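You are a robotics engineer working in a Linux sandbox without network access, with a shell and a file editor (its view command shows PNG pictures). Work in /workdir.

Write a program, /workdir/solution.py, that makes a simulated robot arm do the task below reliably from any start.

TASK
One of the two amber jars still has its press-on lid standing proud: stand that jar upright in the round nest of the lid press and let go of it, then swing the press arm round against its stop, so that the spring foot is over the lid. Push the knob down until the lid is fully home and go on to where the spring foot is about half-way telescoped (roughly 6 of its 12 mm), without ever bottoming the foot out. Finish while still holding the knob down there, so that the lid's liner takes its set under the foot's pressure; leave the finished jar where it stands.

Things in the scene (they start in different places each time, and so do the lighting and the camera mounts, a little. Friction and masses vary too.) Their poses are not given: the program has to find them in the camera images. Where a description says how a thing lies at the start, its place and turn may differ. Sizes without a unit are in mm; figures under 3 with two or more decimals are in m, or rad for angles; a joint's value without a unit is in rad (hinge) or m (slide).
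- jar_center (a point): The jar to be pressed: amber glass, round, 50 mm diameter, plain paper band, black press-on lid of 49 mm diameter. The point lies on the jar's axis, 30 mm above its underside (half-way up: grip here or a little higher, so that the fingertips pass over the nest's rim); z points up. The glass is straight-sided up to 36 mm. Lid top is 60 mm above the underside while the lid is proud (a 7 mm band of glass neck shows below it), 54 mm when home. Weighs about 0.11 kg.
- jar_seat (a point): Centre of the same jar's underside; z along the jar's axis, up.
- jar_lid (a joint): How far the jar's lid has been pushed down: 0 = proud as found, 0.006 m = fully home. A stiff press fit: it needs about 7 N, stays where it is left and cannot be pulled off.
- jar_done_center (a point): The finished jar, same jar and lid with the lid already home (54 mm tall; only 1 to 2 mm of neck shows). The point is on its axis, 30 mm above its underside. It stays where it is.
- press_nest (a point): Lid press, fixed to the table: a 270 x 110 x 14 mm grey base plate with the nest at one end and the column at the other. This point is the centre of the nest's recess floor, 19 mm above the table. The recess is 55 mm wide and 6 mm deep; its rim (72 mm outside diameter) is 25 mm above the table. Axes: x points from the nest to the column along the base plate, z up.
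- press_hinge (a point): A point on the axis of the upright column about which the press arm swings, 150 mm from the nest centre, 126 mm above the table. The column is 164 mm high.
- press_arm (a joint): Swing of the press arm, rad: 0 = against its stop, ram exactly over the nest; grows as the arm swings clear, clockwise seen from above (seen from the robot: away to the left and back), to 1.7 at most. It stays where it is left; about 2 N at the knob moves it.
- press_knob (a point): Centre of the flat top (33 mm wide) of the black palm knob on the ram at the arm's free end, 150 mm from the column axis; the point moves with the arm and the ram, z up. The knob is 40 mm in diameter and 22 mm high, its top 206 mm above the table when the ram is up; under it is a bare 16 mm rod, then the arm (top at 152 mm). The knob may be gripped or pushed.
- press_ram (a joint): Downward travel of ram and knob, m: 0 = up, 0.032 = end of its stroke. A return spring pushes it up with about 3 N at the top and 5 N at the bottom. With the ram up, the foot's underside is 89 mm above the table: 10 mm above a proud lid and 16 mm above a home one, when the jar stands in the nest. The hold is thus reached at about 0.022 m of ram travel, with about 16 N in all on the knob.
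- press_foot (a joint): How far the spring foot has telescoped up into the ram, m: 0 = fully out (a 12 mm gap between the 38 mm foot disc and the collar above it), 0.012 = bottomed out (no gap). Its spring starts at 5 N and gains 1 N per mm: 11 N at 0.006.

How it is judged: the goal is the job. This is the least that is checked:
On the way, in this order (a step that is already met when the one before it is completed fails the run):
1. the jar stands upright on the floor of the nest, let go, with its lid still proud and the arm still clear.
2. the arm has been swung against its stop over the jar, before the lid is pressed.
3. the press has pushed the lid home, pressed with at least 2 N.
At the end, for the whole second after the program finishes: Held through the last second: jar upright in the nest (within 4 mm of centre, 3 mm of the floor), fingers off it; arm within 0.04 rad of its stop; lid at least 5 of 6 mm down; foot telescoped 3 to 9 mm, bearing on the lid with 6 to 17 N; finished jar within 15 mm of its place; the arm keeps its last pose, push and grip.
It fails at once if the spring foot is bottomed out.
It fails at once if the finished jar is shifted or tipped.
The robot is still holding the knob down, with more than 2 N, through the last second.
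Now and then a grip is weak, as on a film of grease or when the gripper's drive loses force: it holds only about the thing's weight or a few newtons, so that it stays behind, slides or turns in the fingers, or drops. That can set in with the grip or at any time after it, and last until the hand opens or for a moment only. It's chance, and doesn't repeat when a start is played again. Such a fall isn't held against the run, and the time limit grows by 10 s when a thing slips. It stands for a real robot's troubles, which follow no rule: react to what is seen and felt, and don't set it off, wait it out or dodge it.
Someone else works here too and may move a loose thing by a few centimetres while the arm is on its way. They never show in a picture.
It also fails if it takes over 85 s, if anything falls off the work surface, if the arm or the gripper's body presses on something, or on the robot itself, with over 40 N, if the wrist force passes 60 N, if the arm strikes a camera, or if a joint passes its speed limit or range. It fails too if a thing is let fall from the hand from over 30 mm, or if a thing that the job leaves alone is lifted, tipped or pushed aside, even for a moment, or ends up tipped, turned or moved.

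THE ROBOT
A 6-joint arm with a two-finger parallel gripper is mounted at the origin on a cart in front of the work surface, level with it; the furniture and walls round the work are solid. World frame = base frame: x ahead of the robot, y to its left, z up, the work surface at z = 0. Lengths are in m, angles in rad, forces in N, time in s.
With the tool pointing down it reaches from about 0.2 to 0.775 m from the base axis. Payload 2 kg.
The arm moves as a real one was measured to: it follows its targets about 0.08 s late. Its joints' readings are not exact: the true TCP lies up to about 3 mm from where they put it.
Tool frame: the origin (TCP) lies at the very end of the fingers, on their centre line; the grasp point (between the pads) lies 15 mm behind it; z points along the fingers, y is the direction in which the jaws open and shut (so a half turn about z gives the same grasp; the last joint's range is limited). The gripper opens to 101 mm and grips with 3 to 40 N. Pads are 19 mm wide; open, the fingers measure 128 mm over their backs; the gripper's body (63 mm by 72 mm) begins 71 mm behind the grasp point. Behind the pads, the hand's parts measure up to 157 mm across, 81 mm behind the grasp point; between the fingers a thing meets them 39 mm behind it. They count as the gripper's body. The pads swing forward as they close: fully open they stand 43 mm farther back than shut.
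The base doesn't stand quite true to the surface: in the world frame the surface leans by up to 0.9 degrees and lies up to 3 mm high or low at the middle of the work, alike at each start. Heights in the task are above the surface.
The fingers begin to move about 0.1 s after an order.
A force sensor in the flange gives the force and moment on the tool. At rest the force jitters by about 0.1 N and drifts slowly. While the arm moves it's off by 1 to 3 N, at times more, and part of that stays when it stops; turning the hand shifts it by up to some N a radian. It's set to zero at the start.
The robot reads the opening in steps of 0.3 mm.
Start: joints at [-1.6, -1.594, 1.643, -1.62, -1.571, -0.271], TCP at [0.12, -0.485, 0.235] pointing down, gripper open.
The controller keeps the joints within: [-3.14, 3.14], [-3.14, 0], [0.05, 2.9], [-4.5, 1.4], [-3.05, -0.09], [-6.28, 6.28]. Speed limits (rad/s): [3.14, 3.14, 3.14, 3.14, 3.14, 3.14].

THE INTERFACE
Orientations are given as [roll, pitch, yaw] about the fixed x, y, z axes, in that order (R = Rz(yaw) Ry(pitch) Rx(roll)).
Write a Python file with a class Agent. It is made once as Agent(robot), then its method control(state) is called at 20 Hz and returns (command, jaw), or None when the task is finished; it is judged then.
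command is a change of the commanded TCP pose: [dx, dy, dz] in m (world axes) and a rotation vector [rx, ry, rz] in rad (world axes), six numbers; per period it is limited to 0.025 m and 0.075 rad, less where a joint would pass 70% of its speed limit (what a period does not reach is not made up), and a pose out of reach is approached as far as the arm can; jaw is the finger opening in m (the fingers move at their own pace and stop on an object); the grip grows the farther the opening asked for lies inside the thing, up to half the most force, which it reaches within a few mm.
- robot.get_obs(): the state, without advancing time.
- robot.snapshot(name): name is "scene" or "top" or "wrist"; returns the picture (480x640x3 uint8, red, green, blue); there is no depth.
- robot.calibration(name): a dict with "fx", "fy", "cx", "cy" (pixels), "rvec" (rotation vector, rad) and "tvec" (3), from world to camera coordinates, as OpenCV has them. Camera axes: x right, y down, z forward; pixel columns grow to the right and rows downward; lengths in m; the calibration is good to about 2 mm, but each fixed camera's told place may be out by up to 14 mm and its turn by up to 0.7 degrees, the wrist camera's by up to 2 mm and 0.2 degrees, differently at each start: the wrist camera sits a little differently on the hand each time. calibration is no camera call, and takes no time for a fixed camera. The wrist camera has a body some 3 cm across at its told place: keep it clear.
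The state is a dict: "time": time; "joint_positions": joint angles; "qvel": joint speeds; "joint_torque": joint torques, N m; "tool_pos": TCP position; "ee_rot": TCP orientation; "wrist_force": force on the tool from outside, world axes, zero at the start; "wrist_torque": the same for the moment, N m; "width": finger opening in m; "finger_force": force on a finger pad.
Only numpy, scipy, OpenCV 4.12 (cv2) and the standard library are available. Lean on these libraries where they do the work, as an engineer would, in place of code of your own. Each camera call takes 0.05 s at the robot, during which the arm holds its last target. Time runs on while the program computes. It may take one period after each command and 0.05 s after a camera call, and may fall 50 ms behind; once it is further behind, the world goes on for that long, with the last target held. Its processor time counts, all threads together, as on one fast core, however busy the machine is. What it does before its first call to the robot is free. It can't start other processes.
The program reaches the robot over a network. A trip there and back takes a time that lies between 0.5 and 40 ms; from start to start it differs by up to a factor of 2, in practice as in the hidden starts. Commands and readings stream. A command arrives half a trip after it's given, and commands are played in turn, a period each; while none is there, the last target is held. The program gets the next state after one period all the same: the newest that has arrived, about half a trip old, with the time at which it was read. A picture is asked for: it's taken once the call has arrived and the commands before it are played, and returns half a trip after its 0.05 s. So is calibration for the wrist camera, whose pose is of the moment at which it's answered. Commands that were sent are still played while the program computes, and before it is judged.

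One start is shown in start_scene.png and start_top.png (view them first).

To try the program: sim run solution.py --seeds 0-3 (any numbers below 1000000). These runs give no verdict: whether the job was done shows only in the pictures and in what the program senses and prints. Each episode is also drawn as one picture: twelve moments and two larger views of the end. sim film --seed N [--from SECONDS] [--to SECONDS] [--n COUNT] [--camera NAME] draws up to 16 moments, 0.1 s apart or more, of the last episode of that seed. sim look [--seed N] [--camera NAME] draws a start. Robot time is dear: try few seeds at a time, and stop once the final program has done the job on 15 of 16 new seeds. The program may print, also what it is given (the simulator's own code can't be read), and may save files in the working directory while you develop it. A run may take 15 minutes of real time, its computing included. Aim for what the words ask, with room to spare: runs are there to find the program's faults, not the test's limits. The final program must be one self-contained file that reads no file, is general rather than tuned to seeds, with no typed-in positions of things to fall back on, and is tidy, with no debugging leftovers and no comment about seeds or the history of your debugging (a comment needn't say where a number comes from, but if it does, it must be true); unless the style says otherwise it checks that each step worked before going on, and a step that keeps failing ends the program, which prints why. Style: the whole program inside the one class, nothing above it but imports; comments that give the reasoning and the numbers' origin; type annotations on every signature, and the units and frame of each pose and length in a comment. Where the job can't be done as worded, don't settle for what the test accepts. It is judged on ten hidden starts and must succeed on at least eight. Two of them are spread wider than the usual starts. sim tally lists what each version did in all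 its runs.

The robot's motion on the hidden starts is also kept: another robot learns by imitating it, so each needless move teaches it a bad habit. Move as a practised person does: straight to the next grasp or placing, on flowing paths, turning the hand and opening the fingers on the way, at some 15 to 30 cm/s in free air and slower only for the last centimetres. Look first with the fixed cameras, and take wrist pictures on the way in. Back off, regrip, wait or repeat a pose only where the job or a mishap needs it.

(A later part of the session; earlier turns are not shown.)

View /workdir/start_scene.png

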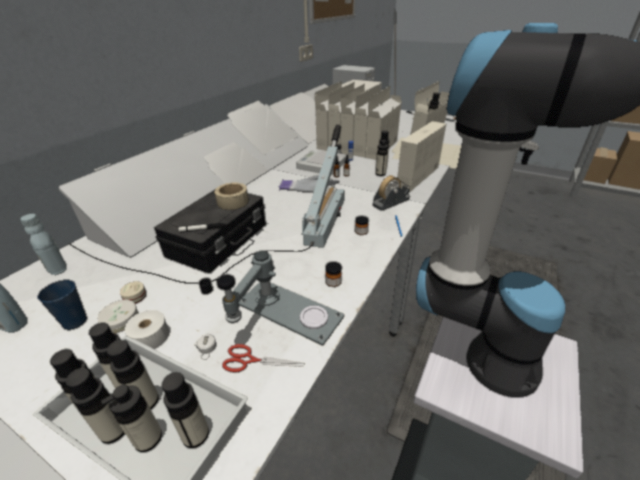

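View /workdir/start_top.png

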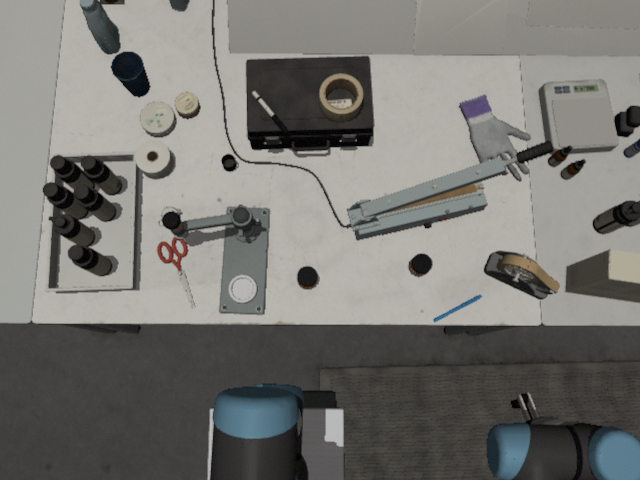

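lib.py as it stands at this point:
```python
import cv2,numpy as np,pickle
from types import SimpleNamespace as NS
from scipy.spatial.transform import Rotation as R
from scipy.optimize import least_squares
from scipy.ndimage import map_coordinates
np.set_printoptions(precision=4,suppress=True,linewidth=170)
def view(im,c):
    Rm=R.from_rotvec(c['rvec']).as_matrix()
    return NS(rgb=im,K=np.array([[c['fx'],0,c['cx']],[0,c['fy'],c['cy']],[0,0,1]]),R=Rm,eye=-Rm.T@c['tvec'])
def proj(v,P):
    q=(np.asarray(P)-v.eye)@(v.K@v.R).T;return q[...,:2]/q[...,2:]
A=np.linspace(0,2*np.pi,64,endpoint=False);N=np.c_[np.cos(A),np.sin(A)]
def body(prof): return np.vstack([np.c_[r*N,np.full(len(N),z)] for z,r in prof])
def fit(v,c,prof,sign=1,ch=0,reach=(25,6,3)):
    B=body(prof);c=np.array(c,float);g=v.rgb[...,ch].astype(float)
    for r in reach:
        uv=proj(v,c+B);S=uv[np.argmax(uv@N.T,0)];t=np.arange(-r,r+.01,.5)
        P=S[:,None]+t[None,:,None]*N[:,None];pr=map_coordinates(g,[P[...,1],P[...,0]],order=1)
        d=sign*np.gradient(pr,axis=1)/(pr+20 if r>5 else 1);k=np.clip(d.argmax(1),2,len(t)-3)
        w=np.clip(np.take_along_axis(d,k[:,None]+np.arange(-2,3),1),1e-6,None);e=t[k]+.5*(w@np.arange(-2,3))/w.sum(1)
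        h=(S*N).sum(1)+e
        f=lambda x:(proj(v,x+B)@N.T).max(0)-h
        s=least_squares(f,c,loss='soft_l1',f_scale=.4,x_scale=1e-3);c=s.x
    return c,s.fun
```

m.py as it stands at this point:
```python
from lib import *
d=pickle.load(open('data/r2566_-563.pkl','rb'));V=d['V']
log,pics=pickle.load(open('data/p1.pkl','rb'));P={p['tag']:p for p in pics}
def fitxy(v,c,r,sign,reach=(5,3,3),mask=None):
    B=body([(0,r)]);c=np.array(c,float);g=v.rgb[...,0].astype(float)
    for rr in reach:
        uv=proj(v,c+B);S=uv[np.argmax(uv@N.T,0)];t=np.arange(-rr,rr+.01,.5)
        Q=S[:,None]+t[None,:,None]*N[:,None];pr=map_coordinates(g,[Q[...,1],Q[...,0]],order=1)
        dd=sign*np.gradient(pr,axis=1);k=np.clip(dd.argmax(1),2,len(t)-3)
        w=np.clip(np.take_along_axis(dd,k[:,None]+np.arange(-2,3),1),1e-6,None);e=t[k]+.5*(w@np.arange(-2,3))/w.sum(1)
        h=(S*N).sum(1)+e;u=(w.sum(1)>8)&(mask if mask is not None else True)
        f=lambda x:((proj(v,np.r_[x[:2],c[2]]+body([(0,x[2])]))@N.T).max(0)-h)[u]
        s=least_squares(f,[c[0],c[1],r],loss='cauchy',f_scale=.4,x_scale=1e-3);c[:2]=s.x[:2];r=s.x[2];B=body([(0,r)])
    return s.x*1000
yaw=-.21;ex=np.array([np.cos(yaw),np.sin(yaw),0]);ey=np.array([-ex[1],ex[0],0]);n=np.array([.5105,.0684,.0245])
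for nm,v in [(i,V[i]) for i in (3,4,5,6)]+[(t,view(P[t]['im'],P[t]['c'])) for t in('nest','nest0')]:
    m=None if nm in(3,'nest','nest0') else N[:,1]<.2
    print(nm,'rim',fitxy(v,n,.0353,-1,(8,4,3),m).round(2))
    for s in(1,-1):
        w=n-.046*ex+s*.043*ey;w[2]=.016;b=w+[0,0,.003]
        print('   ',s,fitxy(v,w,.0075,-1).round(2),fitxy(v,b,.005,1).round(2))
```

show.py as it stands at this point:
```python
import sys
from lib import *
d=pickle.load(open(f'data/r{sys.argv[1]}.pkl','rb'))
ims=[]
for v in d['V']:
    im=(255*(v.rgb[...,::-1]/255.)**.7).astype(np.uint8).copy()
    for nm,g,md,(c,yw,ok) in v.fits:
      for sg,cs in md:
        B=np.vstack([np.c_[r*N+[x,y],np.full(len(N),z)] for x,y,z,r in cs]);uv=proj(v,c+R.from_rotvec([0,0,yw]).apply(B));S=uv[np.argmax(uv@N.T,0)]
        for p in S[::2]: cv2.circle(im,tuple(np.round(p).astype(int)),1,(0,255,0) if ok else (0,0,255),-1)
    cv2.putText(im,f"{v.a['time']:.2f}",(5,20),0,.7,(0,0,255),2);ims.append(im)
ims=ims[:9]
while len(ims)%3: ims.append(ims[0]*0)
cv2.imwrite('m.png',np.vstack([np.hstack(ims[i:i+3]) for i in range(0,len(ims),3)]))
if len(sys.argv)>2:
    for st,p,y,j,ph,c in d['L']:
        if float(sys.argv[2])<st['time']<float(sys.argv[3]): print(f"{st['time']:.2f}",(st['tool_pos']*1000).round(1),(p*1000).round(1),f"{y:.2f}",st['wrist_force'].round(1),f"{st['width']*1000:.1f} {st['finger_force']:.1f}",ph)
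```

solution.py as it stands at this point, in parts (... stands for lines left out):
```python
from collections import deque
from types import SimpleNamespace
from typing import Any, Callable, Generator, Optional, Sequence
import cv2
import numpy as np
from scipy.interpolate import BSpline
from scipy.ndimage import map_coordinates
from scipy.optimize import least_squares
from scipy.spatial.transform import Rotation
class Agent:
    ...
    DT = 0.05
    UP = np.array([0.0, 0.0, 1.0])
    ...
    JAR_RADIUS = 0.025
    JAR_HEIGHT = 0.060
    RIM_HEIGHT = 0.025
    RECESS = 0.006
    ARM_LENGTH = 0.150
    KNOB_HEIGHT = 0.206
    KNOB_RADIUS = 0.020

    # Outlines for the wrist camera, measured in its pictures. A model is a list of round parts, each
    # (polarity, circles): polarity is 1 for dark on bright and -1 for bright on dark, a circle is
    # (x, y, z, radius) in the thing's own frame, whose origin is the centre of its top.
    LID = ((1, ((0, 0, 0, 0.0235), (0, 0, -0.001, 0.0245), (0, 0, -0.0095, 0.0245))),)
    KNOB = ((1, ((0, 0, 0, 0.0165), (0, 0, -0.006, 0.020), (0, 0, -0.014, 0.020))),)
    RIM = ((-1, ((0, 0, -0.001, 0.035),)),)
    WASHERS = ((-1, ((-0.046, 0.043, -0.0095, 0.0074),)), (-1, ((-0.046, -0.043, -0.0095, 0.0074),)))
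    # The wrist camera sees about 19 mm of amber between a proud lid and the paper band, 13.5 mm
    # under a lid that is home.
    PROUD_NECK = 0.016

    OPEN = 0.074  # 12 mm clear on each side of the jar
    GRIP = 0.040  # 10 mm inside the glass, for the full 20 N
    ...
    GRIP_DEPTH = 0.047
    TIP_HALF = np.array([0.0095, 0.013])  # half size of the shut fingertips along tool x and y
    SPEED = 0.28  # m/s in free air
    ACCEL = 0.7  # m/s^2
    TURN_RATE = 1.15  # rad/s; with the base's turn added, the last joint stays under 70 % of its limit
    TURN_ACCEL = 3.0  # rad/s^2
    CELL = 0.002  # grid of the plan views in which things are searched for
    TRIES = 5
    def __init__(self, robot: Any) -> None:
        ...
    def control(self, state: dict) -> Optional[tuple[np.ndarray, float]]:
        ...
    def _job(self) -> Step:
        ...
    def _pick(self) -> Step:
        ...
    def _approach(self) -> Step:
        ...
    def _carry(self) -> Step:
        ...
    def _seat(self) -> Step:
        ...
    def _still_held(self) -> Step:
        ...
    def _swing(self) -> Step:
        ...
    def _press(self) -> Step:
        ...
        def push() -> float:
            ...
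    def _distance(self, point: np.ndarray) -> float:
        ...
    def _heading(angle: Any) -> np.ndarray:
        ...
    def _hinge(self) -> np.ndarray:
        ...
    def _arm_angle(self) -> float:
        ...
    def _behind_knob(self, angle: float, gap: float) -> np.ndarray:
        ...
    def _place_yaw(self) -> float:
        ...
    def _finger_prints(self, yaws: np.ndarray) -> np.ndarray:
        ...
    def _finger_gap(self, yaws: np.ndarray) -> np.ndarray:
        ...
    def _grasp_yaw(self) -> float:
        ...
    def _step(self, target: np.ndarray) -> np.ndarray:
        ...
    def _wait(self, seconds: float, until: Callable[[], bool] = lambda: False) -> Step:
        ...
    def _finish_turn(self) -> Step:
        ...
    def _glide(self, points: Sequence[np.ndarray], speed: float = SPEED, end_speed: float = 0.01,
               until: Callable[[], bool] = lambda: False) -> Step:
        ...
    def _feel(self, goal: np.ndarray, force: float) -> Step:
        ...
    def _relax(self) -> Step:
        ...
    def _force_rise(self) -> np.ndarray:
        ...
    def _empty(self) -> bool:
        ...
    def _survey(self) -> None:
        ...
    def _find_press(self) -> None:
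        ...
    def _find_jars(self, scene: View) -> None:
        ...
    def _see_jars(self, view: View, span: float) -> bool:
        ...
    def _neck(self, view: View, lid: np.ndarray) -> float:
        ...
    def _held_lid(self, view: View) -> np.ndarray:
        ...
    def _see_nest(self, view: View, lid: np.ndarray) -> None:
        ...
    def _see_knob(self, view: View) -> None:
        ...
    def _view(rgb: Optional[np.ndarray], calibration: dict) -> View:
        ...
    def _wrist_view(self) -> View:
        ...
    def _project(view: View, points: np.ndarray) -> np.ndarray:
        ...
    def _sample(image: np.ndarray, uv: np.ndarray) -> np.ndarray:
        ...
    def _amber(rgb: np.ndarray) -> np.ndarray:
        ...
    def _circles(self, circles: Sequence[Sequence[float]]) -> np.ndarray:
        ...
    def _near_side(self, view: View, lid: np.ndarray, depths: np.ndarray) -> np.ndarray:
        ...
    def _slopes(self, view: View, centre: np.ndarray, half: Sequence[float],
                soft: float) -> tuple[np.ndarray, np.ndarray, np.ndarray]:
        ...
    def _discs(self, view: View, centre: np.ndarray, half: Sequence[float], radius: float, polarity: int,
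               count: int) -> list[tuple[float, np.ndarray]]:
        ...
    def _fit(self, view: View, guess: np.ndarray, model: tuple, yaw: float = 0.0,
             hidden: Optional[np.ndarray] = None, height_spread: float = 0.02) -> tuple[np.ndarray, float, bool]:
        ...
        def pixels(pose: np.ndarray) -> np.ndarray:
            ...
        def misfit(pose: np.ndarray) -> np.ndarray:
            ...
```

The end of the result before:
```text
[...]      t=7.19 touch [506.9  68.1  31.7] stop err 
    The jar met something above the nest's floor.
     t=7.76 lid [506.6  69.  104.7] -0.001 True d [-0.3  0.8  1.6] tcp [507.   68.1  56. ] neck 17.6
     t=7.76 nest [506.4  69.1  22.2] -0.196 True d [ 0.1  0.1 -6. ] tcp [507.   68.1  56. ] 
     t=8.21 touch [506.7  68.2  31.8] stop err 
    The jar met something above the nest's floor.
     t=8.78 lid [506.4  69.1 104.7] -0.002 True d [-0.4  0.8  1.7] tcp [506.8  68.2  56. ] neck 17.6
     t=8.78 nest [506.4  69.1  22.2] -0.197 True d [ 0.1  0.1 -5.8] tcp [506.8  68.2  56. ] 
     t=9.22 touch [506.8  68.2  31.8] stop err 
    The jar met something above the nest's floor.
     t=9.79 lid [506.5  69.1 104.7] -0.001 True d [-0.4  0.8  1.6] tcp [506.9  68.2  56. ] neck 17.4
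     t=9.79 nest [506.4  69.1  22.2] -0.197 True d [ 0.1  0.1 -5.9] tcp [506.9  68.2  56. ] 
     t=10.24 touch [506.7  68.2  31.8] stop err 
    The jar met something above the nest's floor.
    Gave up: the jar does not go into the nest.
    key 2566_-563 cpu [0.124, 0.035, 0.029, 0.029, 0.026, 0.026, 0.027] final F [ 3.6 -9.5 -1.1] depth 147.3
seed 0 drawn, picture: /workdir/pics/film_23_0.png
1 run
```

```bash
cd /workdir; cat > z.py <<'E'
import sys
from lib import *
def tile(v,names=('nest',),k=3.,half=(125,90)):
    out=[]
    for nm,g,md,(c,yw,ok) in v.fits:
        if nm not in names: continue
        u=proj(v,c)+(0,-25);x0,y0=(u-half).astype(int).clip(0)
        M=np.array([[k,0,-k*x0],[0,k,-k*y0]]);im=cv2.warpAffine(v.rgb[...,::-1],M,(int(2*half[0]*k),int(2*half[1]*k)),flags=cv2.INTER_CUBIC)
        for sg,cs in md:
            B=np.vstack([np.c_[r*N+[x,y],np.full(len(N),z)] for x,y,z,r in cs]);uv=proj(v,c+R.from_rotvec([0,0,yw]).apply(B));S=uv[np.argmax(uv@N.T,0)]
            for p in S[::2]: cv2.circle(im,tuple(np.round((p-[x0,y0])*k).astype(int)),1,(0,200,0) if ok else (0,0,255),-1)
        out.append(im)
    return out
if __name__=='__main__':
    d=pickle.load(open(f'data/r{sys.argv[1]}.pkl','rb'))
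    cv2.imwrite('m.png',np.vstack([np.hstack(tile(v,('rim','nest'))) for v in d['V'][1:3]]))
E
python3 z.py 2566_-563
```

View /workdir/m.png

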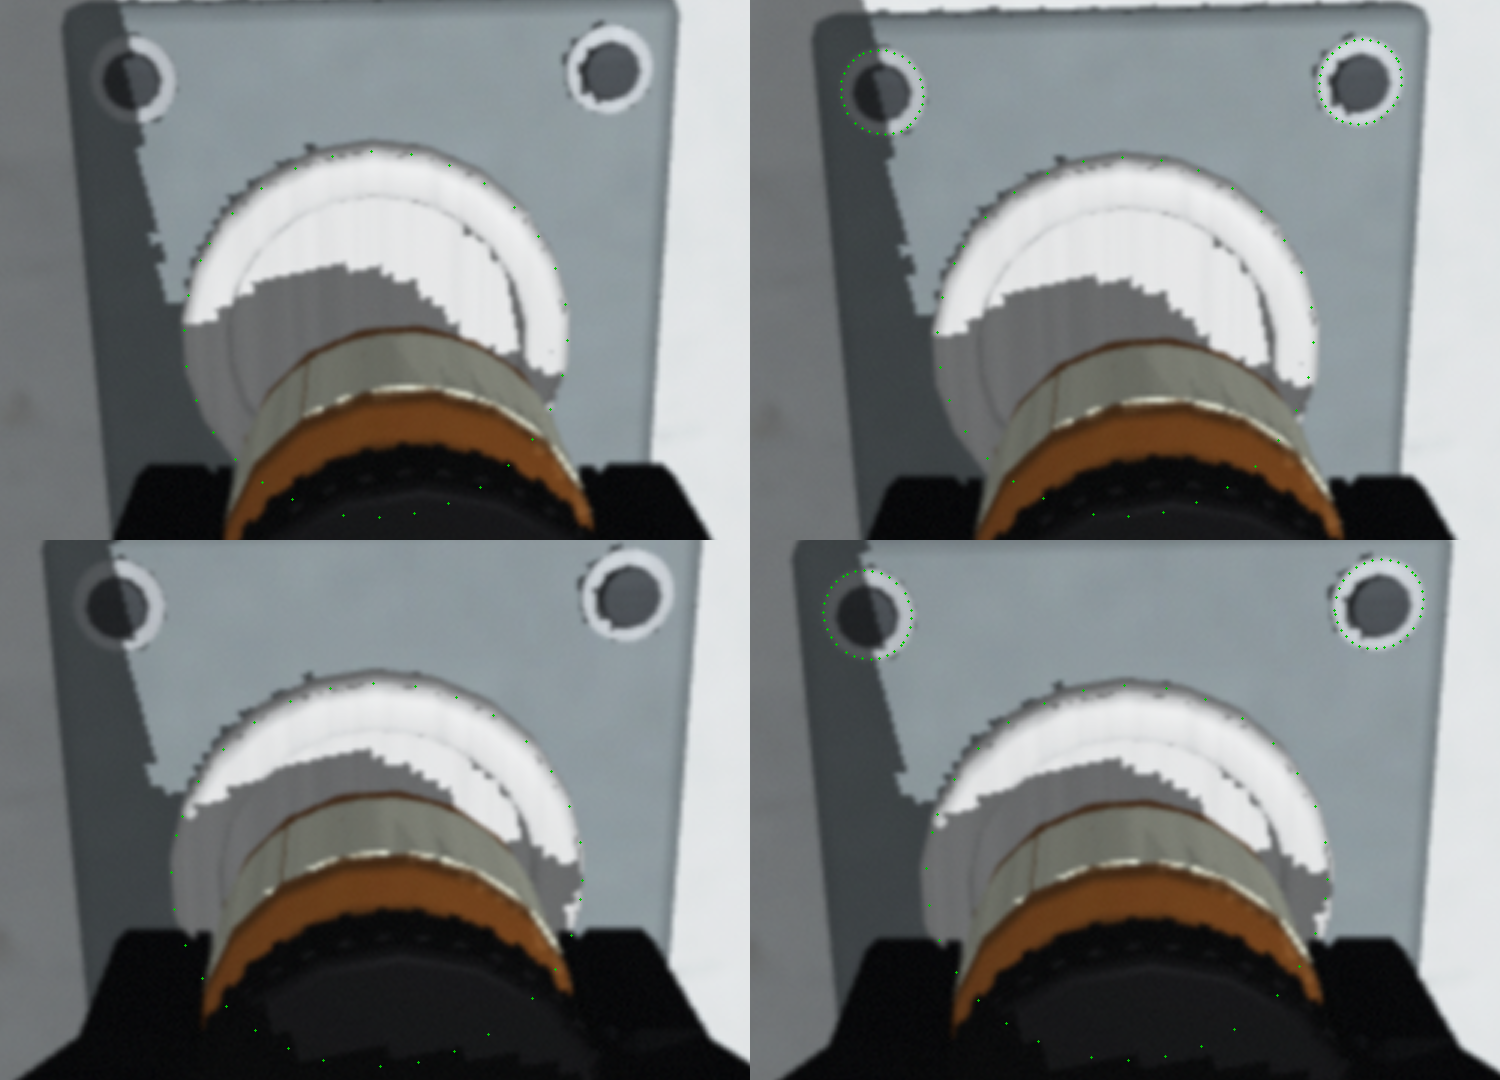

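```bash
cd /workdir; cat > m.py <<'E'
from lib import *
from solution import Agent
a=Agent.__new__(Agent)
d=pickle.load(open('data/r2566_-563.pkl','rb'))
for v in d['V'][1:3]:
    lid=v.fits[0][3][0];jar=a._project(v,lid+a._circles([(0,0,0,.03),(0,0,-.06,.027)]))
    n,yw,_=v.fits[-1][3]
    rim=a._fit(v,np.r_[n[:2],.0268],a.RIM,hidden=jar,height_spread=1e-5)[0];W=[]
    for s in (1,-1):
        g=n+R.from_rotvec([0,0,yw]).apply([-.046,.043*s,-.0095]);g=v.eye+(g-v.eye)*(.0173-v.eye[2])/(g[2]-v.eye[2])
        W.append(a._fit(v,g,((-1,((0,0,0,.0073),)),),height_spread=1e-5)[0])
    e=W[0]-W[1];yaw=np.arctan2(e[1],e[0])-np.pi/2
    print(rim,yaw,[R.from_rotvec([0,0,-yaw]).apply(w-rim)*1000 for w in W])
E
python3 m.py
```

```text
[0.5069 0.0687 0.0268] -0.19574717308973533 [array([-47.118 ,  42.3178,  -9.5   ]), array([-47.118 , -41.9244,  -9.5   ])]
[0.5064 0.0689 0.0268] -0.19606499376700492 [array([-46.7861,  42.074 ,  -9.5   ]), array([-46.7861, -41.8563,  -9.5   ])]
```

```bash
cd /workdir; sed -i 's/-0.046, 0.043, -0.0095, 0.0074/-0.047, 0.042, -0.0095, 0.0074/; s/-0.046, -0.043, -0.0095, 0.0074/-0.047, -0.042, -0.0095, 0.0074/; s/-0.058 + 1j/-0.06 + 1j/' solution.py; cat solution.py hook.py > dev.py; sim run dev.py --seeds 0-1
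```

```text
seed 0: ran (15.33 s, 0.12 s of it while the program computed)
  peaks (forces smoothed over 0.04 s; joint_speed as a share of its limit): {'wrist_N': 15.92, 'joint_speed': 0.57}
  printed:
     t=2.73 lid [516.3 -85.7  59.3] 0.054 True d [ 0.3  0.3 -0.7] tcp [500.4 -83.9 101.2] neck 18.2
     t=2.73 lid [586.1 -13.6  49.1] -0.003 False d [  6.1   4.4 -10.9] tcp [500.4 -83.9 101.2] neck 0.0
     t=2.73 lid [ 546.6 -160.3   56.1] 0.001 False d [ 0.6  1.7 -3.9] tcp [500.4 -83.9 101.2] neck 0.0
     t=5.53 lid [515.4  70.7 124.3] 0.002 True d [-0.3  0.7  1.8] tcp [515.7  70.   75.4] neck 17.6
     t=5.53 nest [506.7  68.9  27.6] -0.195 True d [ 0.1  0.  -0.4] tcp [515.7  70.   75.4] 
     t=6.63 touch [507.   68.2  31.7] stop err 
     t=7.00 lid [507.   68.8  80. ] 0.021 True d [ 0.4 -0.1 -1.6] tcp [507.   68.2  31.7] neck 17.6
     t=8.92 knob [662.1 189.  206.9] -0.030 True d [ 1.4  0.1 -1.7] tcp [703.8 180.  233.5] 
     t=11.52 touch [516.7  99.6 190. ] stop err [-0.1 -0.8  0.1]
    Done: the lid is home and the knob is held down.
    key 2566_-563 cpu [0.121, 0.025, 0.026] final F [-1.6 -8.9 15.2] depth 19.2
seed 1: ran (15.54 s, 0.11 s of it while the program computed)
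  peaks (forces smoothed over 0.04 s; joint_speed as a share of its limit): {'wrist_N': 15.87, 'joint_speed': 0.49}
  printed:
     t=2.12 lid [ 424.9 -403.9   58.8] -0.024 True d [ 0.9  0.1 -1.2] tcp [ 391.  -386.7  102.4] neck 17.4
     t=2.12 lid [ 468.  -453.5   46.3] 0.010 False d [  8.   -3.5 -13.7] tcp [ 391.  -386.7  102.4] neck 0.0
     t=2.48 lid [ 424.7 -403.1   58.9] 0.042 True d [-0.2  0.8  0.1] tcp [ 403.4 -403.9  100.1] neck 17.4
     t=2.48 lid [ 479.9 -460.6   51.4] 0.004 False d [ 5.   1.3 -7.4] tcp [ 403.4 -403.9  100.1] neck 0.0
     t=2.48 lid [ 459.7 -525.6   50.3] -0.026 False d [ 4.9 -3.7 -8.5] tcp [ 403.4 -403.9  100.1] neck 0.0
     t=6.30 lid [493.8  40.4 123.3] -0.021 True d [ 0.1 -1.4  1.4] tcp [493.7  41.9  74.9] neck 17.4
     t=6.30 nest [504.   23.   26.7] 0.178 True d [-0.  -0.1  1.5] tcp [493.7  41.9  74.9] 
     t=7.40 touch [504.   24.4  31.9] stop err 
     t=7.77 lid [504.4  23.2  79.5] 0.015 True d [ 0.5  0.2 -1.2] tcp [504.1  24.4  31.9] neck 17.6
     t=9.57 knob [579.9 180.8 206.8] 0.022 True d [-0.  -0.2 -0.8] tcp [620.1 193.8 234.8] 
     t=11.72 touch [502.1  57.6 189.9] stop err [0.3 1.7 0.1]
    Done: the lid is home and the knob is held down.
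    key 2466_-640 cpu [0.113, 0.027, 0.024] final F [-11.    2.4  14.8] depth 19.3
seed 0 drawn, picture: /workdir/pics/film_25_0.png
seed 1 drawn, picture: /workdir/pics/film_25_1.png
2 run
```

View /workdir/pics/film_25_0.png

```bash
cd /workdir; python3 show.py 2566_-563 5.5 16 | cut -c1-130
```

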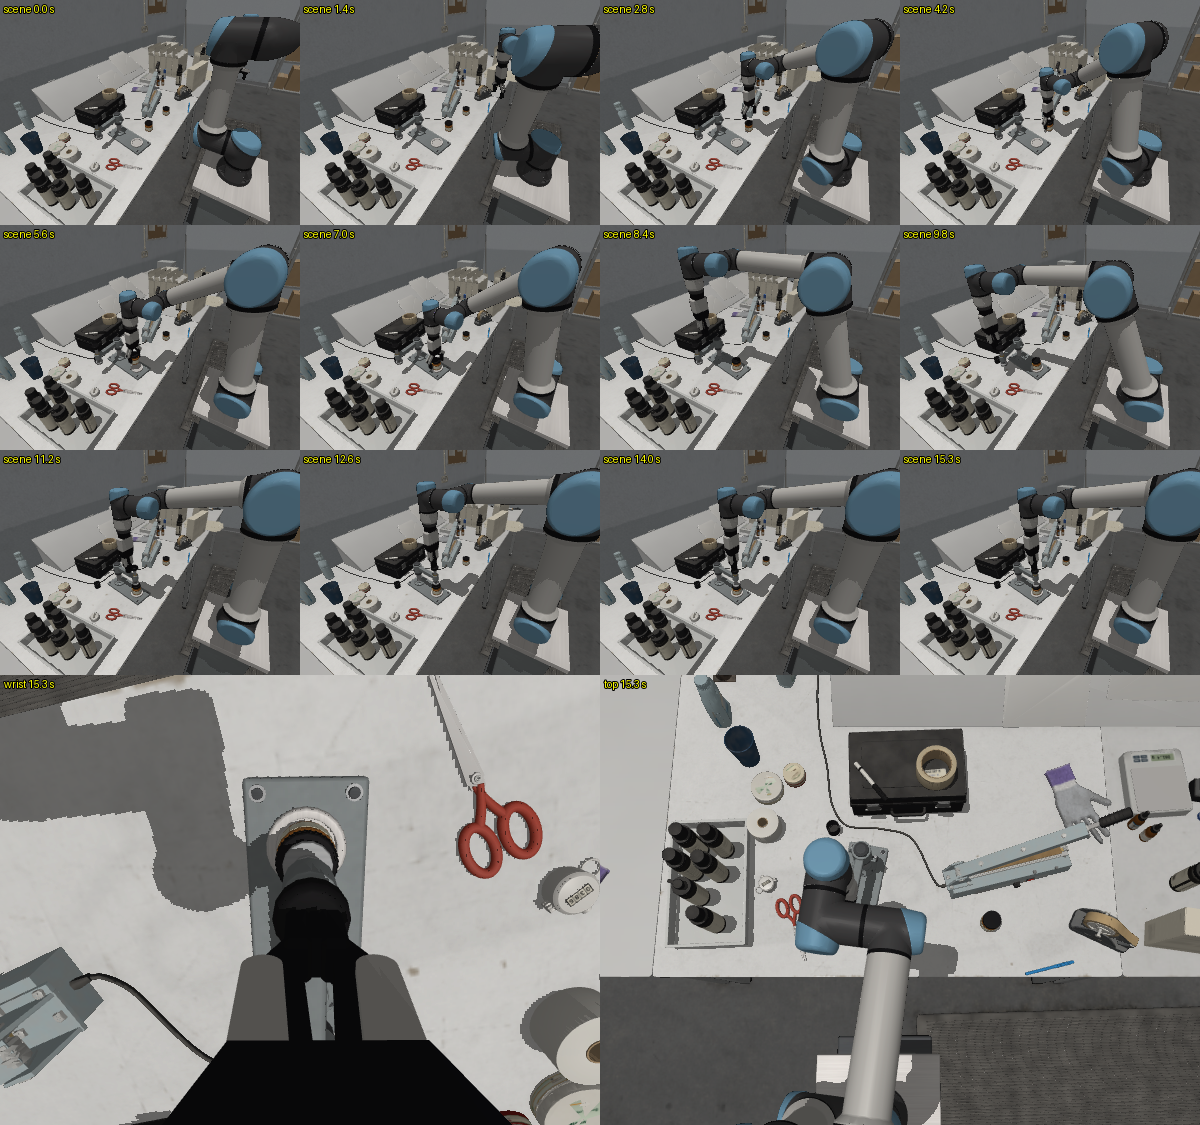

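```text
5.58 [515.7  70.1  72.9] [513.5  69.5  67.4] -3.35 [ 3.6 -9.3 -1.1] 49.1 20.3 _seat/_glide
5.63 [515.5  69.9  72. ] [511.6  69.1  62.9] -3.35 [ 3.4 -9.  -0.6] 49.1 20.3 _seat/_glide
5.68 [514.8  69.7  69.9] [509.7  68.7  58.2] -3.35 [ 4.3 -9.3  0.1] 49.1 20.3 _seat/_glide
5.73 [513.2  69.4  66.4] [508.   68.4  53.5] -3.35 [ 4.5 -9.7  0.5] 49.1 20.3 _seat/_glide
5.78 [511.3  69.   62. ] [507.   68.2  49.6] -3.35 [  4.  -10.   -0.6] 49.1 20.3 _seat/_glide
5.83 [509.5  68.7  57.4] [507.   68.2  44.6] -3.35 [ 4.  -9.6 -1.6] 49.1 20.3 _seat/_glide
5.88 [507.9  68.4  52.9] [507.   68.2  40. ] -3.35 [  3.4 -10.2  -0.5] 49.1 20.3 _seat/_glide
5.93 [507.2  68.2  48.4] [507.   68.2  37.7] -3.35 [ 4.2 -9.  -0.7] 49.1 20.3 _seat/_glide
5.98 [507.   68.2  43.8] [507.   68.2  36.3] -3.35 [ 3.9 -8.7 -0.9] 49.1 20.3 _seat/_glide
6.03 [506.8  68.2  40. ] [507.   68.2  35.8] -3.35 [ 3.8 -9.1 -1.9] 49.1 20.3 _seat/_glide
6.08 [506.7  68.2  37.6] [507.   68.2  35.8] -3.35 [ 3.6 -8.6 -2.3] 49.1 20.3 _seat/_glide
6.13 [506.7  68.2  36.3] [507.   68.2  35.3] -3.35 [ 3.3 -9.4 -1.9] 49.1 20.3 _seat/_feel/_glide
6.18 [506.7  68.2  35.7] [507.   68.2  34.8] -3.35 [ 3.6 -9.2 -1.2] 49.1 20.3 _seat/_feel/_glide
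6.23 [506.8  68.2  35.5] [507.   68.2  34.3] -3.35 [ 3.6 -9.5 -1.1] 49.1 20.3 _seat/_feel/_glide
6.28 [506.9  68.2  35.1] [507.   68.2  33.8] -3.35 [ 3.3 -9.2 -1.5] 49.1 20.3 _seat/_feel/_glide
6.33 [506.9  68.2  34.6] [507.   68.2  33.3] -3.35 [ 3.7 -9.2 -1.2] 49.1 20.3 _seat/_feel/_glide
6.38 [506.9  68.2  34.1] [507.   68.2  32.8] -3.35 [ 3.8 -9.2 -1.2] 49.1 20.3 _seat/_feel/_glide
6.43 [506.9  68.2  33.6] [507.   68.2  32.3] -3.35 [ 3.5 -9.3 -1.1] 49.1 20.3 _seat/_feel/_glide
6.48 [506.9  68.2  33.1] [507.   68.2  31.8] -3.35 [ 3.4 -9.2 -1. ] 49.1 20.3 _seat/_feel/_glide
6.53 [506.9  68.2  32.6] [507.   68.2  31.3] -3.35 [ 3.4 -9.6 -0.9] 49.1 20.3 _seat/_feel/_glide
6.58 [506.9  68.2  32.1] [507.   68.2  30.8] -3.35 [ 3.5 -9.2 -1. ] 49.1 20.3 _seat/_feel/_glide
6.63 [507.   68.2  31.7] [507.   68.2  31.7] -3.35 [ 2.4 -9.   7.1] 49.1 20.8 _seat/_relax/_relax
6.68 [507.4  68.1  31.6] [507.   68.2  31.7] -3.35 [ 2.3 -8.9 11.8] 49.1 21.2 _seat/_wait
6.73 [507.4  68.1  31.8] [507.   68.2  31.7] -3.35 [ 4.3 -9.1  2.8] 49.1 20.6 _seat/_wait
6.78 [507.2  68.1  31.8] [507.   68.2  31.7] -3.35 [ 3.3 -8.9  0.8] 49.1 20.4 _seat/_wait
6.83 [507.1  68.2  31.8] [507.   68.2  31.7] -3.35 [ 3.  -9.   0.2] 52.0 0.0 _seat/_wait
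6.88 [507.   68.2  31.7] [507.   68.2  31.7] -3.35 [ 3.2 -8.8  0.1] 58.2 0.0 _seat/_wait
6.93 [507.   68.2  31.7] [507.   68.2  33.5] -3.35 [ 3.3 -8.8  0.4] 64.5 0.0 _swing
7.05 [507.   68.2  31.7] [507.   68.2  37. ] -3.35 [ 3.4 -9.1 -0.1] 73.8 0.0 _swing
7.10 [506.9  68.2  32.4] [507.   68.2  42.2] -3.35 [ 3.4 -8.5 -0.5] 74.1 0.0 _swing
7.15 [506.8  68.2  34.4] [507.   68.2  49.2] -3.35 [ 3.6 -9.  -0.4] 74.1 0.0 _swing
7.20 [506.7  68.2  38.1] [507.   68.2  58. ] -3.35 [ 3.5 -8.8 -1.4] 74.1 0.0 _swing
7.25 [506.7  68.2  43.6] [507.   68.2  68.5] -3.35 [ 3.3 -9.3 -2.4] 74.1 0.0 _swing
7.30 [506.7  68.2  50.9] [507.   68.2  80.7] -3.35 [ 3.6 -9.7 -1.7] 74.1 0.0 _swing
7.35 [506.8  68.2  59.9] [507.   68.2  94.7] -3.35 [ 4.5 -9.3 -0.6] 74.1 0.0 _swing
7.40 [506.8  68.2  70.7] [507.   68.2 108.7] -3.35 [ 3.3 -9.1 -0.2] 74.1 0.0 _swing
7.45 [506.9  68.2  83.2] [507.   68.2 122.7] -3.35 [ 3.3 -8.3 -1.2] 74.1 0.0 _swing
7.50 [507.   68.2  96.9] [507.   68.2 136.7] -3.35 [ 3.6 -9.  -0.6] 71.0 0.0 _swing
7.55 [507.2  68.1 110.9] [507.   68.2 150.7] -3.35 [ 4.4 -8.8 -1. ] 64.8 0.0 _swing
7.60 [507.2  68.1 124.9] [507.   68.2 164.7] -3.35 [ 3.9 -9.1 -1.4] 58.5 0.0 _swing
7.65 [507.2  68.1 139. ] [507.8  68.6 178.7] -3.35 [  2.8 -10.   -0.9] 52.0 0.0 _swing
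7.70 [507.2  68.2 153. ] [510.5  70.2 192.3] -3.35 [ 3.3 -8.8 -1.7] 45.7 0.0 _swing
7.75 [507.6  68.4 167. ] [515.1  72.7 204.5] -3.35 [ 2.2 -9.6 -0.3] 39.5 0.0 _swing
7.80 [509.   69.2 180.9] [521.4  76.4 215.1] -3.35 [ 3.  -9.2 -0.3] 32.9 0.0 _swing
7.85 [512.1  70.9 194. ] [529.8  81.1 224.3] -3.35 [ 3.5 -9.7  0.2] 26.7 0.0 _swing
7.90 [517.   73.6 206.1] [540.   86.9 231.9] -3.35 [ 2.5 -8.8  0.8] 20.2 0.0 _swing
7.95 [523.7  77.4 216.6] [551.1  93.2 237.5] -3.35 [ 1.8 -9.5  0.8] 13.9 0.0 _swing
8.00 [532.3  82.2 225.5] [562.8  99.9 241.5] -3.35 [  1.6 -10.    0.4] 7.7 0.0 _swing
8.05 [542.4  88.  232.8] [574.7 106.7 244.1] -3.35 [ 2.5 -9.1 -0.5] 1.4 0.0 _swing
8.10 [553.5  94.2 238.2] [586.8 113.5 245.8] -3.35 [ 3.2 -9.4  0.9] 0.0 0.0 _swing
8.15 [565.1 100.8 242. ] [599.  120.4 246.5] -3.35 [  2.  -10.4   0.2] 0.0 0.0 _swing
8.20 [577.  107.6 244.6] [611.1 127.3 246.6] -3.35 [ 2.1 -9.   0.7] -0.0 0.0 _swing
8.25 [589.  114.5 246. ] [623.3 134.3 246.5] -3.35 [  3.4 -10.3   0.3] -0.0 0.0 _swing
8.30 [601.1 121.4 246.7] [635.5 141.2 246.2] -3.35 [ 3.9 -9.8  0. ] -0.0 0.0 _swing
8.35 [613.3 128.3 246.8] [647.7 148.1 245.8] -3.35 [  2.3 -10.8   0.5] -0.0 0.0 _swing
8.40 [625.4 135.3 246.7] [659.8 155.  245. ] -3.35 [ 3.1 -9.8  0.9] -0.0 0.0 _swing
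8.45 [637.6 142.2 246.4] [671.1 161.4 244. ] -3.35 [ 2.2 -9.5  0.5] -0.0 0.0 _swing
8.50 [649.7 149.1 245.8] [680.9 167.  242.8] -3.35 [ 3.5 -9.  -0. ] -0.0 0.0 _swing
8.55 [661.6 155.8 245. ] [689.1 171.6 241.2] -3.35 [ 3.8 -9.7 -0.2] -0.0 0.0 _swing
8.60 [672.4 162.  243.9] [695.7 175.4 239.4] -3.35 [  4.4 -10.1  -0.5] -0.0 0.0 _swing
8.65 [681.9 167.4 242.4] [700.7 178.3 237.2] -3.35 [  4.  -10.9  -0.8] -0.0 0.0 _swing
8.70 [689.8 172.  240.7] [703.9 180.1 234.7] -3.35 [ 3.9 -9.7  0.6] -0.0 0.0 _swing
8.75 [696.2 175.6 238.8] [705.1 180.7 231.9] -3.35 [ 5.  -8.6  0.2] -0.0 0.0 _swing
8.80 [700.8 178.3 236.5] [705.1 180.7 231.6] -3.35 [ 4.7 -8.7 -0.1] -0.0 0.0 _swing
8.85 [703.6 179.9 233.9] [705.1 180.7 229.6] -3.35 [ 3.6 -8.7 -0.5] -0.0 0.0 _swing/_glide
8.97 [705.  180.7 231.3] [705.  180.7 225.8] -3.35 [ 3.1 -9.9  0.5] -0.0 0.0 _swing/_glide
9.02 [705.1 180.7 230.6] [704.8 180.6 220.3] -3.35 [ 2.9 -9.7  1. ] -0.0 0.0 _swing/_glide
9.07 [705.2 180.7 228.6] [704.7 180.5 214.3] -3.35 [  2.9 -10.1   1.2] -0.0 0.0 _swing/_glide
9.12 [705.2 180.7 224.7] [704.6 180.5 208.3] -3.35 [ 3.2 -9.8  1.3] -0.0 0.0 _swing/_glide
9.17 [705.  180.6 219.3] [704.5 180.4 202.3] -3.35 [ 3.9 -9.5  0.4] -0.0 0.0 _swing/_glide
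9.22 [704.8 180.5 213.4] [704.4 180.4 197. ] -3.35 [  3.  -10.1  -0.3] -0.0 0.0 _swing/_glide
9.27 [704.6 180.5 207.4] [704.  180.6 193.5] -3.35 [ 4.2 -9.2  0.5] -0.0 0.0 _swing/_glide
9.32 [704.5 180.4 201.6] [701.4 181.4 191. ] -3.35 [ 3.8 -9.1 -0.3] -0.0 0.0 _swing/_glide
9.37 [704.1 180.5 196.7] [697.  182.8 190. ] -3.35 [ 4.3 -9.2 -0.6] -0.0 0.0 _swing/_glide
9.42 [702.9 180.8 193.1] [694.9 183.5 189.9] -3.35 [  4.4 -10.   -0.1] -0.0 0.0 _swing/_glide
9.47 [700.1 181.7 190.8] [691.1 184.6 189.8] -3.35 [  4.3 -10.2  -0.7] -0.0 0.0 _swing/_glide
9.52 [696.9 182.7 189.9] [685.6 185.9 189.8] -3.35 [ 3.6 -9.4 -0.7] -0.0 0.0 _swing/_glide
9.57 [693.9 183.7 189.7] [678.3 187.1 189.9] -3.35 [ 4.6 -9.7  0.2] -0.0 0.0 _swing/_glide
9.62 [689.8 184.8 189.6] [669.4 188.3 189.9] -3.35 [ 12.4 -11.2  -1.7] -0.0 4.2 _swing/_glide
9.67 [684.2 185.8 189.7] [660.4 189.  189.9] -3.35 [  6.1 -11.7  -0.6] 0.0 1.0 _swing/_glide
9.72 [676.7 186.9 189.6] [651.4 189.1 189.9] -3.35 [  6.  -11.9  -1.8] 0.0 1.2 _swing/_glide
9.77 [668.1 187.9 189.7] [642.4 188.7 189.9] -3.35 [  5.7 -11.3  -0.7] 0.0 1.3 _swing/_glide
9.82 [659.2 188.4 189.8] [633.5 187.8 189.9] -3.35 [  6.7 -11.6  -1.4] 0.0 1.4 _swing/_glide
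9.87 [650.3 188.5 189.9] [624.6 186.3 189.9] -3.35 [  6.  -12.3  -1.4] 0.0 1.5 _swing/_glide
9.92 [641.3 187.9 189.9] [615.8 184.3 189.9] -3.35 [  6.7 -12.   -1.3] 0.0 1.7 _swing/_glide
9.97 [632.4 186.8 190. ] [607.2 181.7 189.9] -3.35 [  5.5 -12.3  -1.7] 0.0 1.9 _swing/_glide
10.02 [623.6 185.2 190. ] [598.7 178.7 189.9] -3.35 [  6.6 -11.6  -1.6] 0.0 1.9 _swing/_glide
10.07 [614.9 183.2 190.1] [590.4 175.1 189.9] -3.35 [  7.8 -11.9  -1.4] 0.0 1.9 _swing/_glide
10.12 [606.2 180.8 190.1] [582.4 171.1 189.9] -3.35 [ 8.2 -9.8 -1.6] 0.0 1.3 _swing/_glide
10.17 [597.8 177.8 190.1] [574.6 166.6 189.9] -3.35 [ 6.1 -8.7 -1. ] 0.0 1.1 _swing/_glide
10.22 [589.6 174.2 190.1] [567.1 161.6 189.9] -3.35 [ 5.9 -9.3 -0.5] 0.0 1.1 _swing/_glide
10.27 [581.6 170.1 190.1] [559.9 156.2 189.9] -3.35 [ 5.9 -9.7 -1. ] -0.0 1.1 _swing/_glide
10.32 [573.8 165.5 190.1] [553.1 150.3 189.9] -3.35 [  6.5 -10.   -0.4] -0.0 1.1 _swing/_glide
10.37 [566.4 160.5 190.1] [546.6 144.1 189.9] -3.35 [ 6.6 -9.7 -1. ] -0.0 1.1 _swing/_glide
10.42 [559.3 155.  190.1] [540.5 137.5 189.9] -3.35 [ 6.5 -8.6  0.3] -0.0 1.1 _swing/_glide
10.47 [552.5 149.2 190.1] [534.8 130.5 189.9] -3.35 [ 7.6 -8.  -0.3] -0.0 1.1 _swing/_glide
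10.52 [546.1 142.9 190.1] [529.6 123.2 189.9] -3.35 [ 6.7 -9.  -0.5] -0.0 1.1 _swing/_glide
10.57 [540.1 136.2 190.1] [525.4 116.7 189.9] -3.35 [ 6.7 -9.1 -0.1] -0.0 1.1 _swing/_glide
10.62 [534.4 129.3 190.1] [522.5 111.5 189.9] -3.35 [ 6.4 -9.1 -0.3] -0.0 1.1 _swing/_glide
10.67 [529.5 122.4 190.1] [520.4 107.8 189.9] -3.35 [ 6.4 -9.1  1. ] -0.0 0.9 _swing/_glide
10.72 [525.5 116.3 190.1] [519.2 105.5 189.9] -3.35 [ 4.7 -8.8  1.4] -0.0 0.7 _swing/_glide
10.77 [522.6 111.4 190.1] [518.8 104.7 189.9] -3.35 [ 4.  -8.8  0.2] -0.0 0.7 _swing/_glide
10.82 [520.7 107.9 190.1] [518.3 103.8 189.9] -3.35 [ 4.5 -9.3 -0.1] -0.0 0.7 _swing/_glide
10.87 [519.6 105.9 190.1] [518.3 103.8 189.9] -3.35 [ 4.5 -8.4 -0. ] -0.0 0.7 _swing/_glide
10.92 [519.  104.7 190.1] [518.1 103.3 189.9] -3.35 [ 5.4 -8.  -0.1] -0.0 0.7 _swing/_feel/_glide
10.97 [518.6 104.1 190. ] [517.9 102.9 189.9] -3.35 [ 5.2 -7.6 -0.1] -0.0 0.7 _swing/_feel/_glide
11.02 [518.5 103.8 190. ] [517.7 102.4 189.9] -3.35 [ 5.5 -7.7 -0.2] -0.0 0.8 _swing/_feel/_glide
11.07 [518.3 103.4 190. ] [517.5 102.  189.9] -3.35 [ 5.4 -7.5 -0.2] -0.0 0.8 _swing/_feel/_glide
11.12 [518.1 102.9 190. ] [517.3 101.5 189.9] -3.35 [ 4.7 -8.1 -0.3] -0.0 0.8 _swing/_feel/_glide
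11.17 [517.9 102.5 190. ] [517.1 101.  189.9] -3.35 [ 4.6 -7.7 -0.3] -0.0 0.8 _swing/_feel/_glide
11.22 [517.7 102.  190. ] [516.9 100.6 189.9] -3.35 [ 4.6 -7.5 -0.9] -0.0 0.8 _swing/_feel/_glide
11.27 [517.5 101.6 190. ] [516.7 100.1 189.9] -3.35 [ 4.7 -7.8 -0.1] -0.0 0.8 _swing/_feel/_glide
11.32 [517.3 101.1 190. ] [516.5  99.7 189.9] -3.35 [ 4.7 -8.1 -0.4] -0.0 0.8 _swing/_feel/_glide
11.37 [517.1 100.7 190. ] [516.3  99.2 189.9] -3.35 [ 4.6 -7.8 -0.2] -0.0 0.8 _swing/_feel/_glide
11.42 [516.9 100.2 190. ] [516.2  98.7 189.9] -3.35 [ 5.  -8.1 -0.5] -0.0 0.8 _swing/_feel/_glide
11.47 [516.7  99.8 190. ] [516.   98.3 189.9] -3.35 [ 6.1 -6.1 -1. ] -0.0 1.7 _swing/_feel/_glide
11.52 [516.7  99.6 190. ] [516.7  99.6 190. ] -3.35 [ 7.9 -3.6 -1.5] -0.0 3.0 _swing/_relax/_relax
11.57 [516.6  99.5 190. ] [517.3 101.2 190.3] -3.35 [ 9.3 -1.5 -2.2] -0.0 4.3 _press/_glide
11.62 [516.7  99.8 190.1] [518.2 103.2 192.7] -3.35 [ 6.8 -4.7 -2. ] -0.0 2.6 _press/_glide
11.67 [516.9 100.3 190.1] [518.7 104.5 197.6] -3.35 [ 3.3 -9.7 -0.6] -0.0 0.0 _press/_glide
11.72 [517.4 101.7 191.2] [518.8 104.9 203.6] -3.35 [ 3.9 -9.7 -1. ] -0.0 0.0 _press/_glide
11.77 [517.9 103.3 194. ] [518.6 104.2 209.5] -3.35 [ 3.5 -9.6 -1.4] -0.0 0.0 _press/_glide
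11.82 [518.4 104.3 198.8] [517.7 101.6 214.1] -3.35 [ 3.3 -9.4 -0.9] -0.0 0.0 _press/_glide
11.87 [518.6 104.4 204.5] [516.1  96.8 217.3] -3.35 [ 2.8 -8.9 -0.6] -0.0 0.0 _press/_glide
11.92 [518.3 103.2 209.9] [514.2  91.3 218.6] -3.35 [ 5.  -8.3  0.6] -0.0 0.0 _press/_glide
11.97 [517.4 100.2 214.3] [512.3  85.6 218.9] -3.35 [ 3.9 -8.5 -0.4] -0.0 0.0 _press/_glide
12.02 [515.9  95.7 217.1] [510.4  79.9 218.5] -3.35 [ 3.7 -9.6 -0.4] -0.0 0.0 _press/_glide
12.07 [514.   90.3 218.4] [508.5  74.3 217.5] -3.35 [ 4.3 -9.1 -0.1] -0.0 0.0 _press/_glide
12.12 [512.2  84.7 218.7] [507.3  70.7 215.6] -3.35 [ 4.2 -9.1  0.3] -0.0 0.0 _press/_glide
12.17 [510.2  79.1 218.2] [506.8  69.2 213.5] -3.35 [ 3.3 -9.5 -0.8] -0.0 0.0 _press/_glide
12.22 [508.6  74.2 217. ] [506.7  68.9 212.4] -3.35 [  3.2 -10.    0.6] -0.0 0.0 _press/_glide
12.27 [507.5  71.  215.3] [506.7  68.9 211.9] -3.35 [ 2.7 -9.5 -0.4] -0.0 0.0 _press/_glide
12.32 [506.9  69.5 213.6] [506.7  68.9 210.9] -3.35 [ 3.7 -9.  -0.4] -0.0 0.0 _press/_glide
12.37 [506.7  69.  212.6] [506.7  68.9 209.9] -3.35 [ 3.6 -8.9  0.2] -0.0 0.0 _press/_glide
12.42 [506.7  68.9 211.7] [506.7  68.9 208.9] -3.35 [ 2.9 -8.8 -0. ] -0.0 0.0 _press/_glide
12.47 [506.7  68.9 210.7] [506.7  68.9 207.9] -3.35 [ 3.6 -8.6  0.3] -0.0 0.0 _press/_glide
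12.52 [506.7  68.9 209.7] [506.7  68.9 206.9] -3.35 [ 4.  -8.8 -0.1] -0.0 0.0 _press/_glide
12.57 [506.7  68.9 208.7] [506.7  68.9 205.9] -3.35 [ 3.8 -8.5  0.1] -0.0 0.0 _press/_glide
12.62 [506.7  68.9 207.8] [506.7  68.9 204.9] -3.35 [ 2.4 -8.9  3.8] 0.0 1.6 _press/_glide
12.67 [506.7  68.9 206.9] [506.7  68.9 203.9] -3.35 [ 2.  -9.3  3.4] 0.0 1.7 _press/_glide
12.72 [506.7  68.9 205.9] [506.7  68.9 202.9] -3.35 [ 2.3 -9.1  3.3] 0.0 1.7 _press/_glide
12.77 [506.7  68.9 204.9] [506.7  68.9 201.9] -3.35 [ 2.5 -8.9  3.8] 0.0 1.7 _press/_glide
12.82 [506.7  68.9 204. ] [506.7  68.9 200.9] -3.35 [ 2.5 -9.1  3.6] 0.0 1.8 _press/_glide
12.87 [506.7  68.9 203. ] [506.7  68.9 199.9] -3.35 [ 2.3 -9.4  4.1] 0.0 1.8 _press/_glide
12.92 [506.7  68.9 202. ] [506.7  68.9 198.9] -3.35 [ 2.3 -9.6  3.9] 0.0 1.9 _press/_glide
12.97 [506.7  68.9 201. ] [506.7  68.9 197.9] -3.35 [ 2.7 -9.7  4.6] 0.0 1.9 _press/_glide
13.02 [506.8  68.9 200. ] [506.7  68.9 196.9] -3.35 [ 3.1 -9.6  4. ] 0.0 1.9 _press/_glide
13.07 [506.8  68.9 199. ] [506.7  68.9 195.9] -3.35 [ 3.1 -8.9  4.5] 0.0 2.0 _press/_glide
13.12 [506.8  68.9 198.1] [506.7  68.9 194.9] -3.35 [-0.  -8.6 10.6] 0.0 5.0 _press/_glide
13.17 [506.8  68.9 197.3] [506.7  68.9 193.9] -3.35 [-0.7 -8.7 11.5] 0.0 5.4 _press/_glide
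13.22 [506.8  68.9 196.4] [506.7  68.9 192.9] -3.35 [-0.7 -9.1 11.9] 0.0 5.8 _press/_glide
13.27 [506.8  68.9 195.5] [506.7  68.9 191.9] -3.35 [-1.2 -9.  11.8] 0.0 5.9 _press/_glide
13.32 [506.8  68.9 194.5] [506.7  68.9 190.9] -3.35 [-1.  -9.5 12.4] 0.0 6.1 _press/_glide
13.37 [506.8  68.9 193.5] [506.7  68.9 189.9] -3.35 [-1.2 -8.8 12.6] 0.0 6.1 _press/_glide
13.42 [506.9  68.9 192.6] [506.7  68.9 188.9] -3.35 [-1.3 -8.3 12.8] 0.0 6.2 _press/_glide
13.47 [506.9  68.9 191.6] [506.7  68.9 187.9] -3.35 [-1.6 -8.4 12.8] 0.0 6.3 _press/_glide
13.52 [506.9  68.9 190.6] [506.7  68.9 186.9] -3.35 [-1.4 -8.1 13.1] 0.0 6.3 _press/_glide
13.57 [506.9  68.9 189.6] [506.7  68.9 186.6] -3.35 [-1.5 -8.6 13.3] 0.0 6.6 _press/_glide
13.62 [506.9  68.9 188.6] [506.7  68.9 186.6] -3.35 [-1.4 -8.7 14. ] 0.0 7.1 _press/_wait
13.67 [506.9  68.9 188. ] [506.7  68.9 186.6] -3.35 [-1.1 -8.9 14.6] 0.0 7.4 _press/_wait
13.72 [506.9  68.9 187.7] [506.7  68.9 186.6] -3.35 [-1.6 -8.9 14.9] 0.0 7.5 _press/_wait
13.77 [506.9  68.9 187.6] [506.7  68.9 186.6] -3.35 [-1.6 -8.9 15.2] 0.0 7.5 _press/_wait
13.82 [506.9  68.9 187.6] [506.7  68.9 186.6] -3.35 [-1.4 -9.  15.1] 0.0 7.5 _press/_wait
13.87 [506.9  68.9 187.6] [506.7  68.9 186.6] -3.35 [-1.7 -9.  15.2] 0.0 7.5 _press/_wait
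13.92 [506.9  68.9 187.6] [506.7  68.9 186.6] -3.35 [-1.8 -8.9 15. ] 0.0 7.5 _press/_wait
13.97 [506.9  68.9 187.6] [506.7  68.9 186.6] -3.35 [-1.8 -9.  15.1] 0.0 7.5 _press/_wait
14.02 [506.9  68.9 187.6] [506.7  68.9 186.6] -3.35 [-1.6 -8.9 15.2] 0.0 7.5
```

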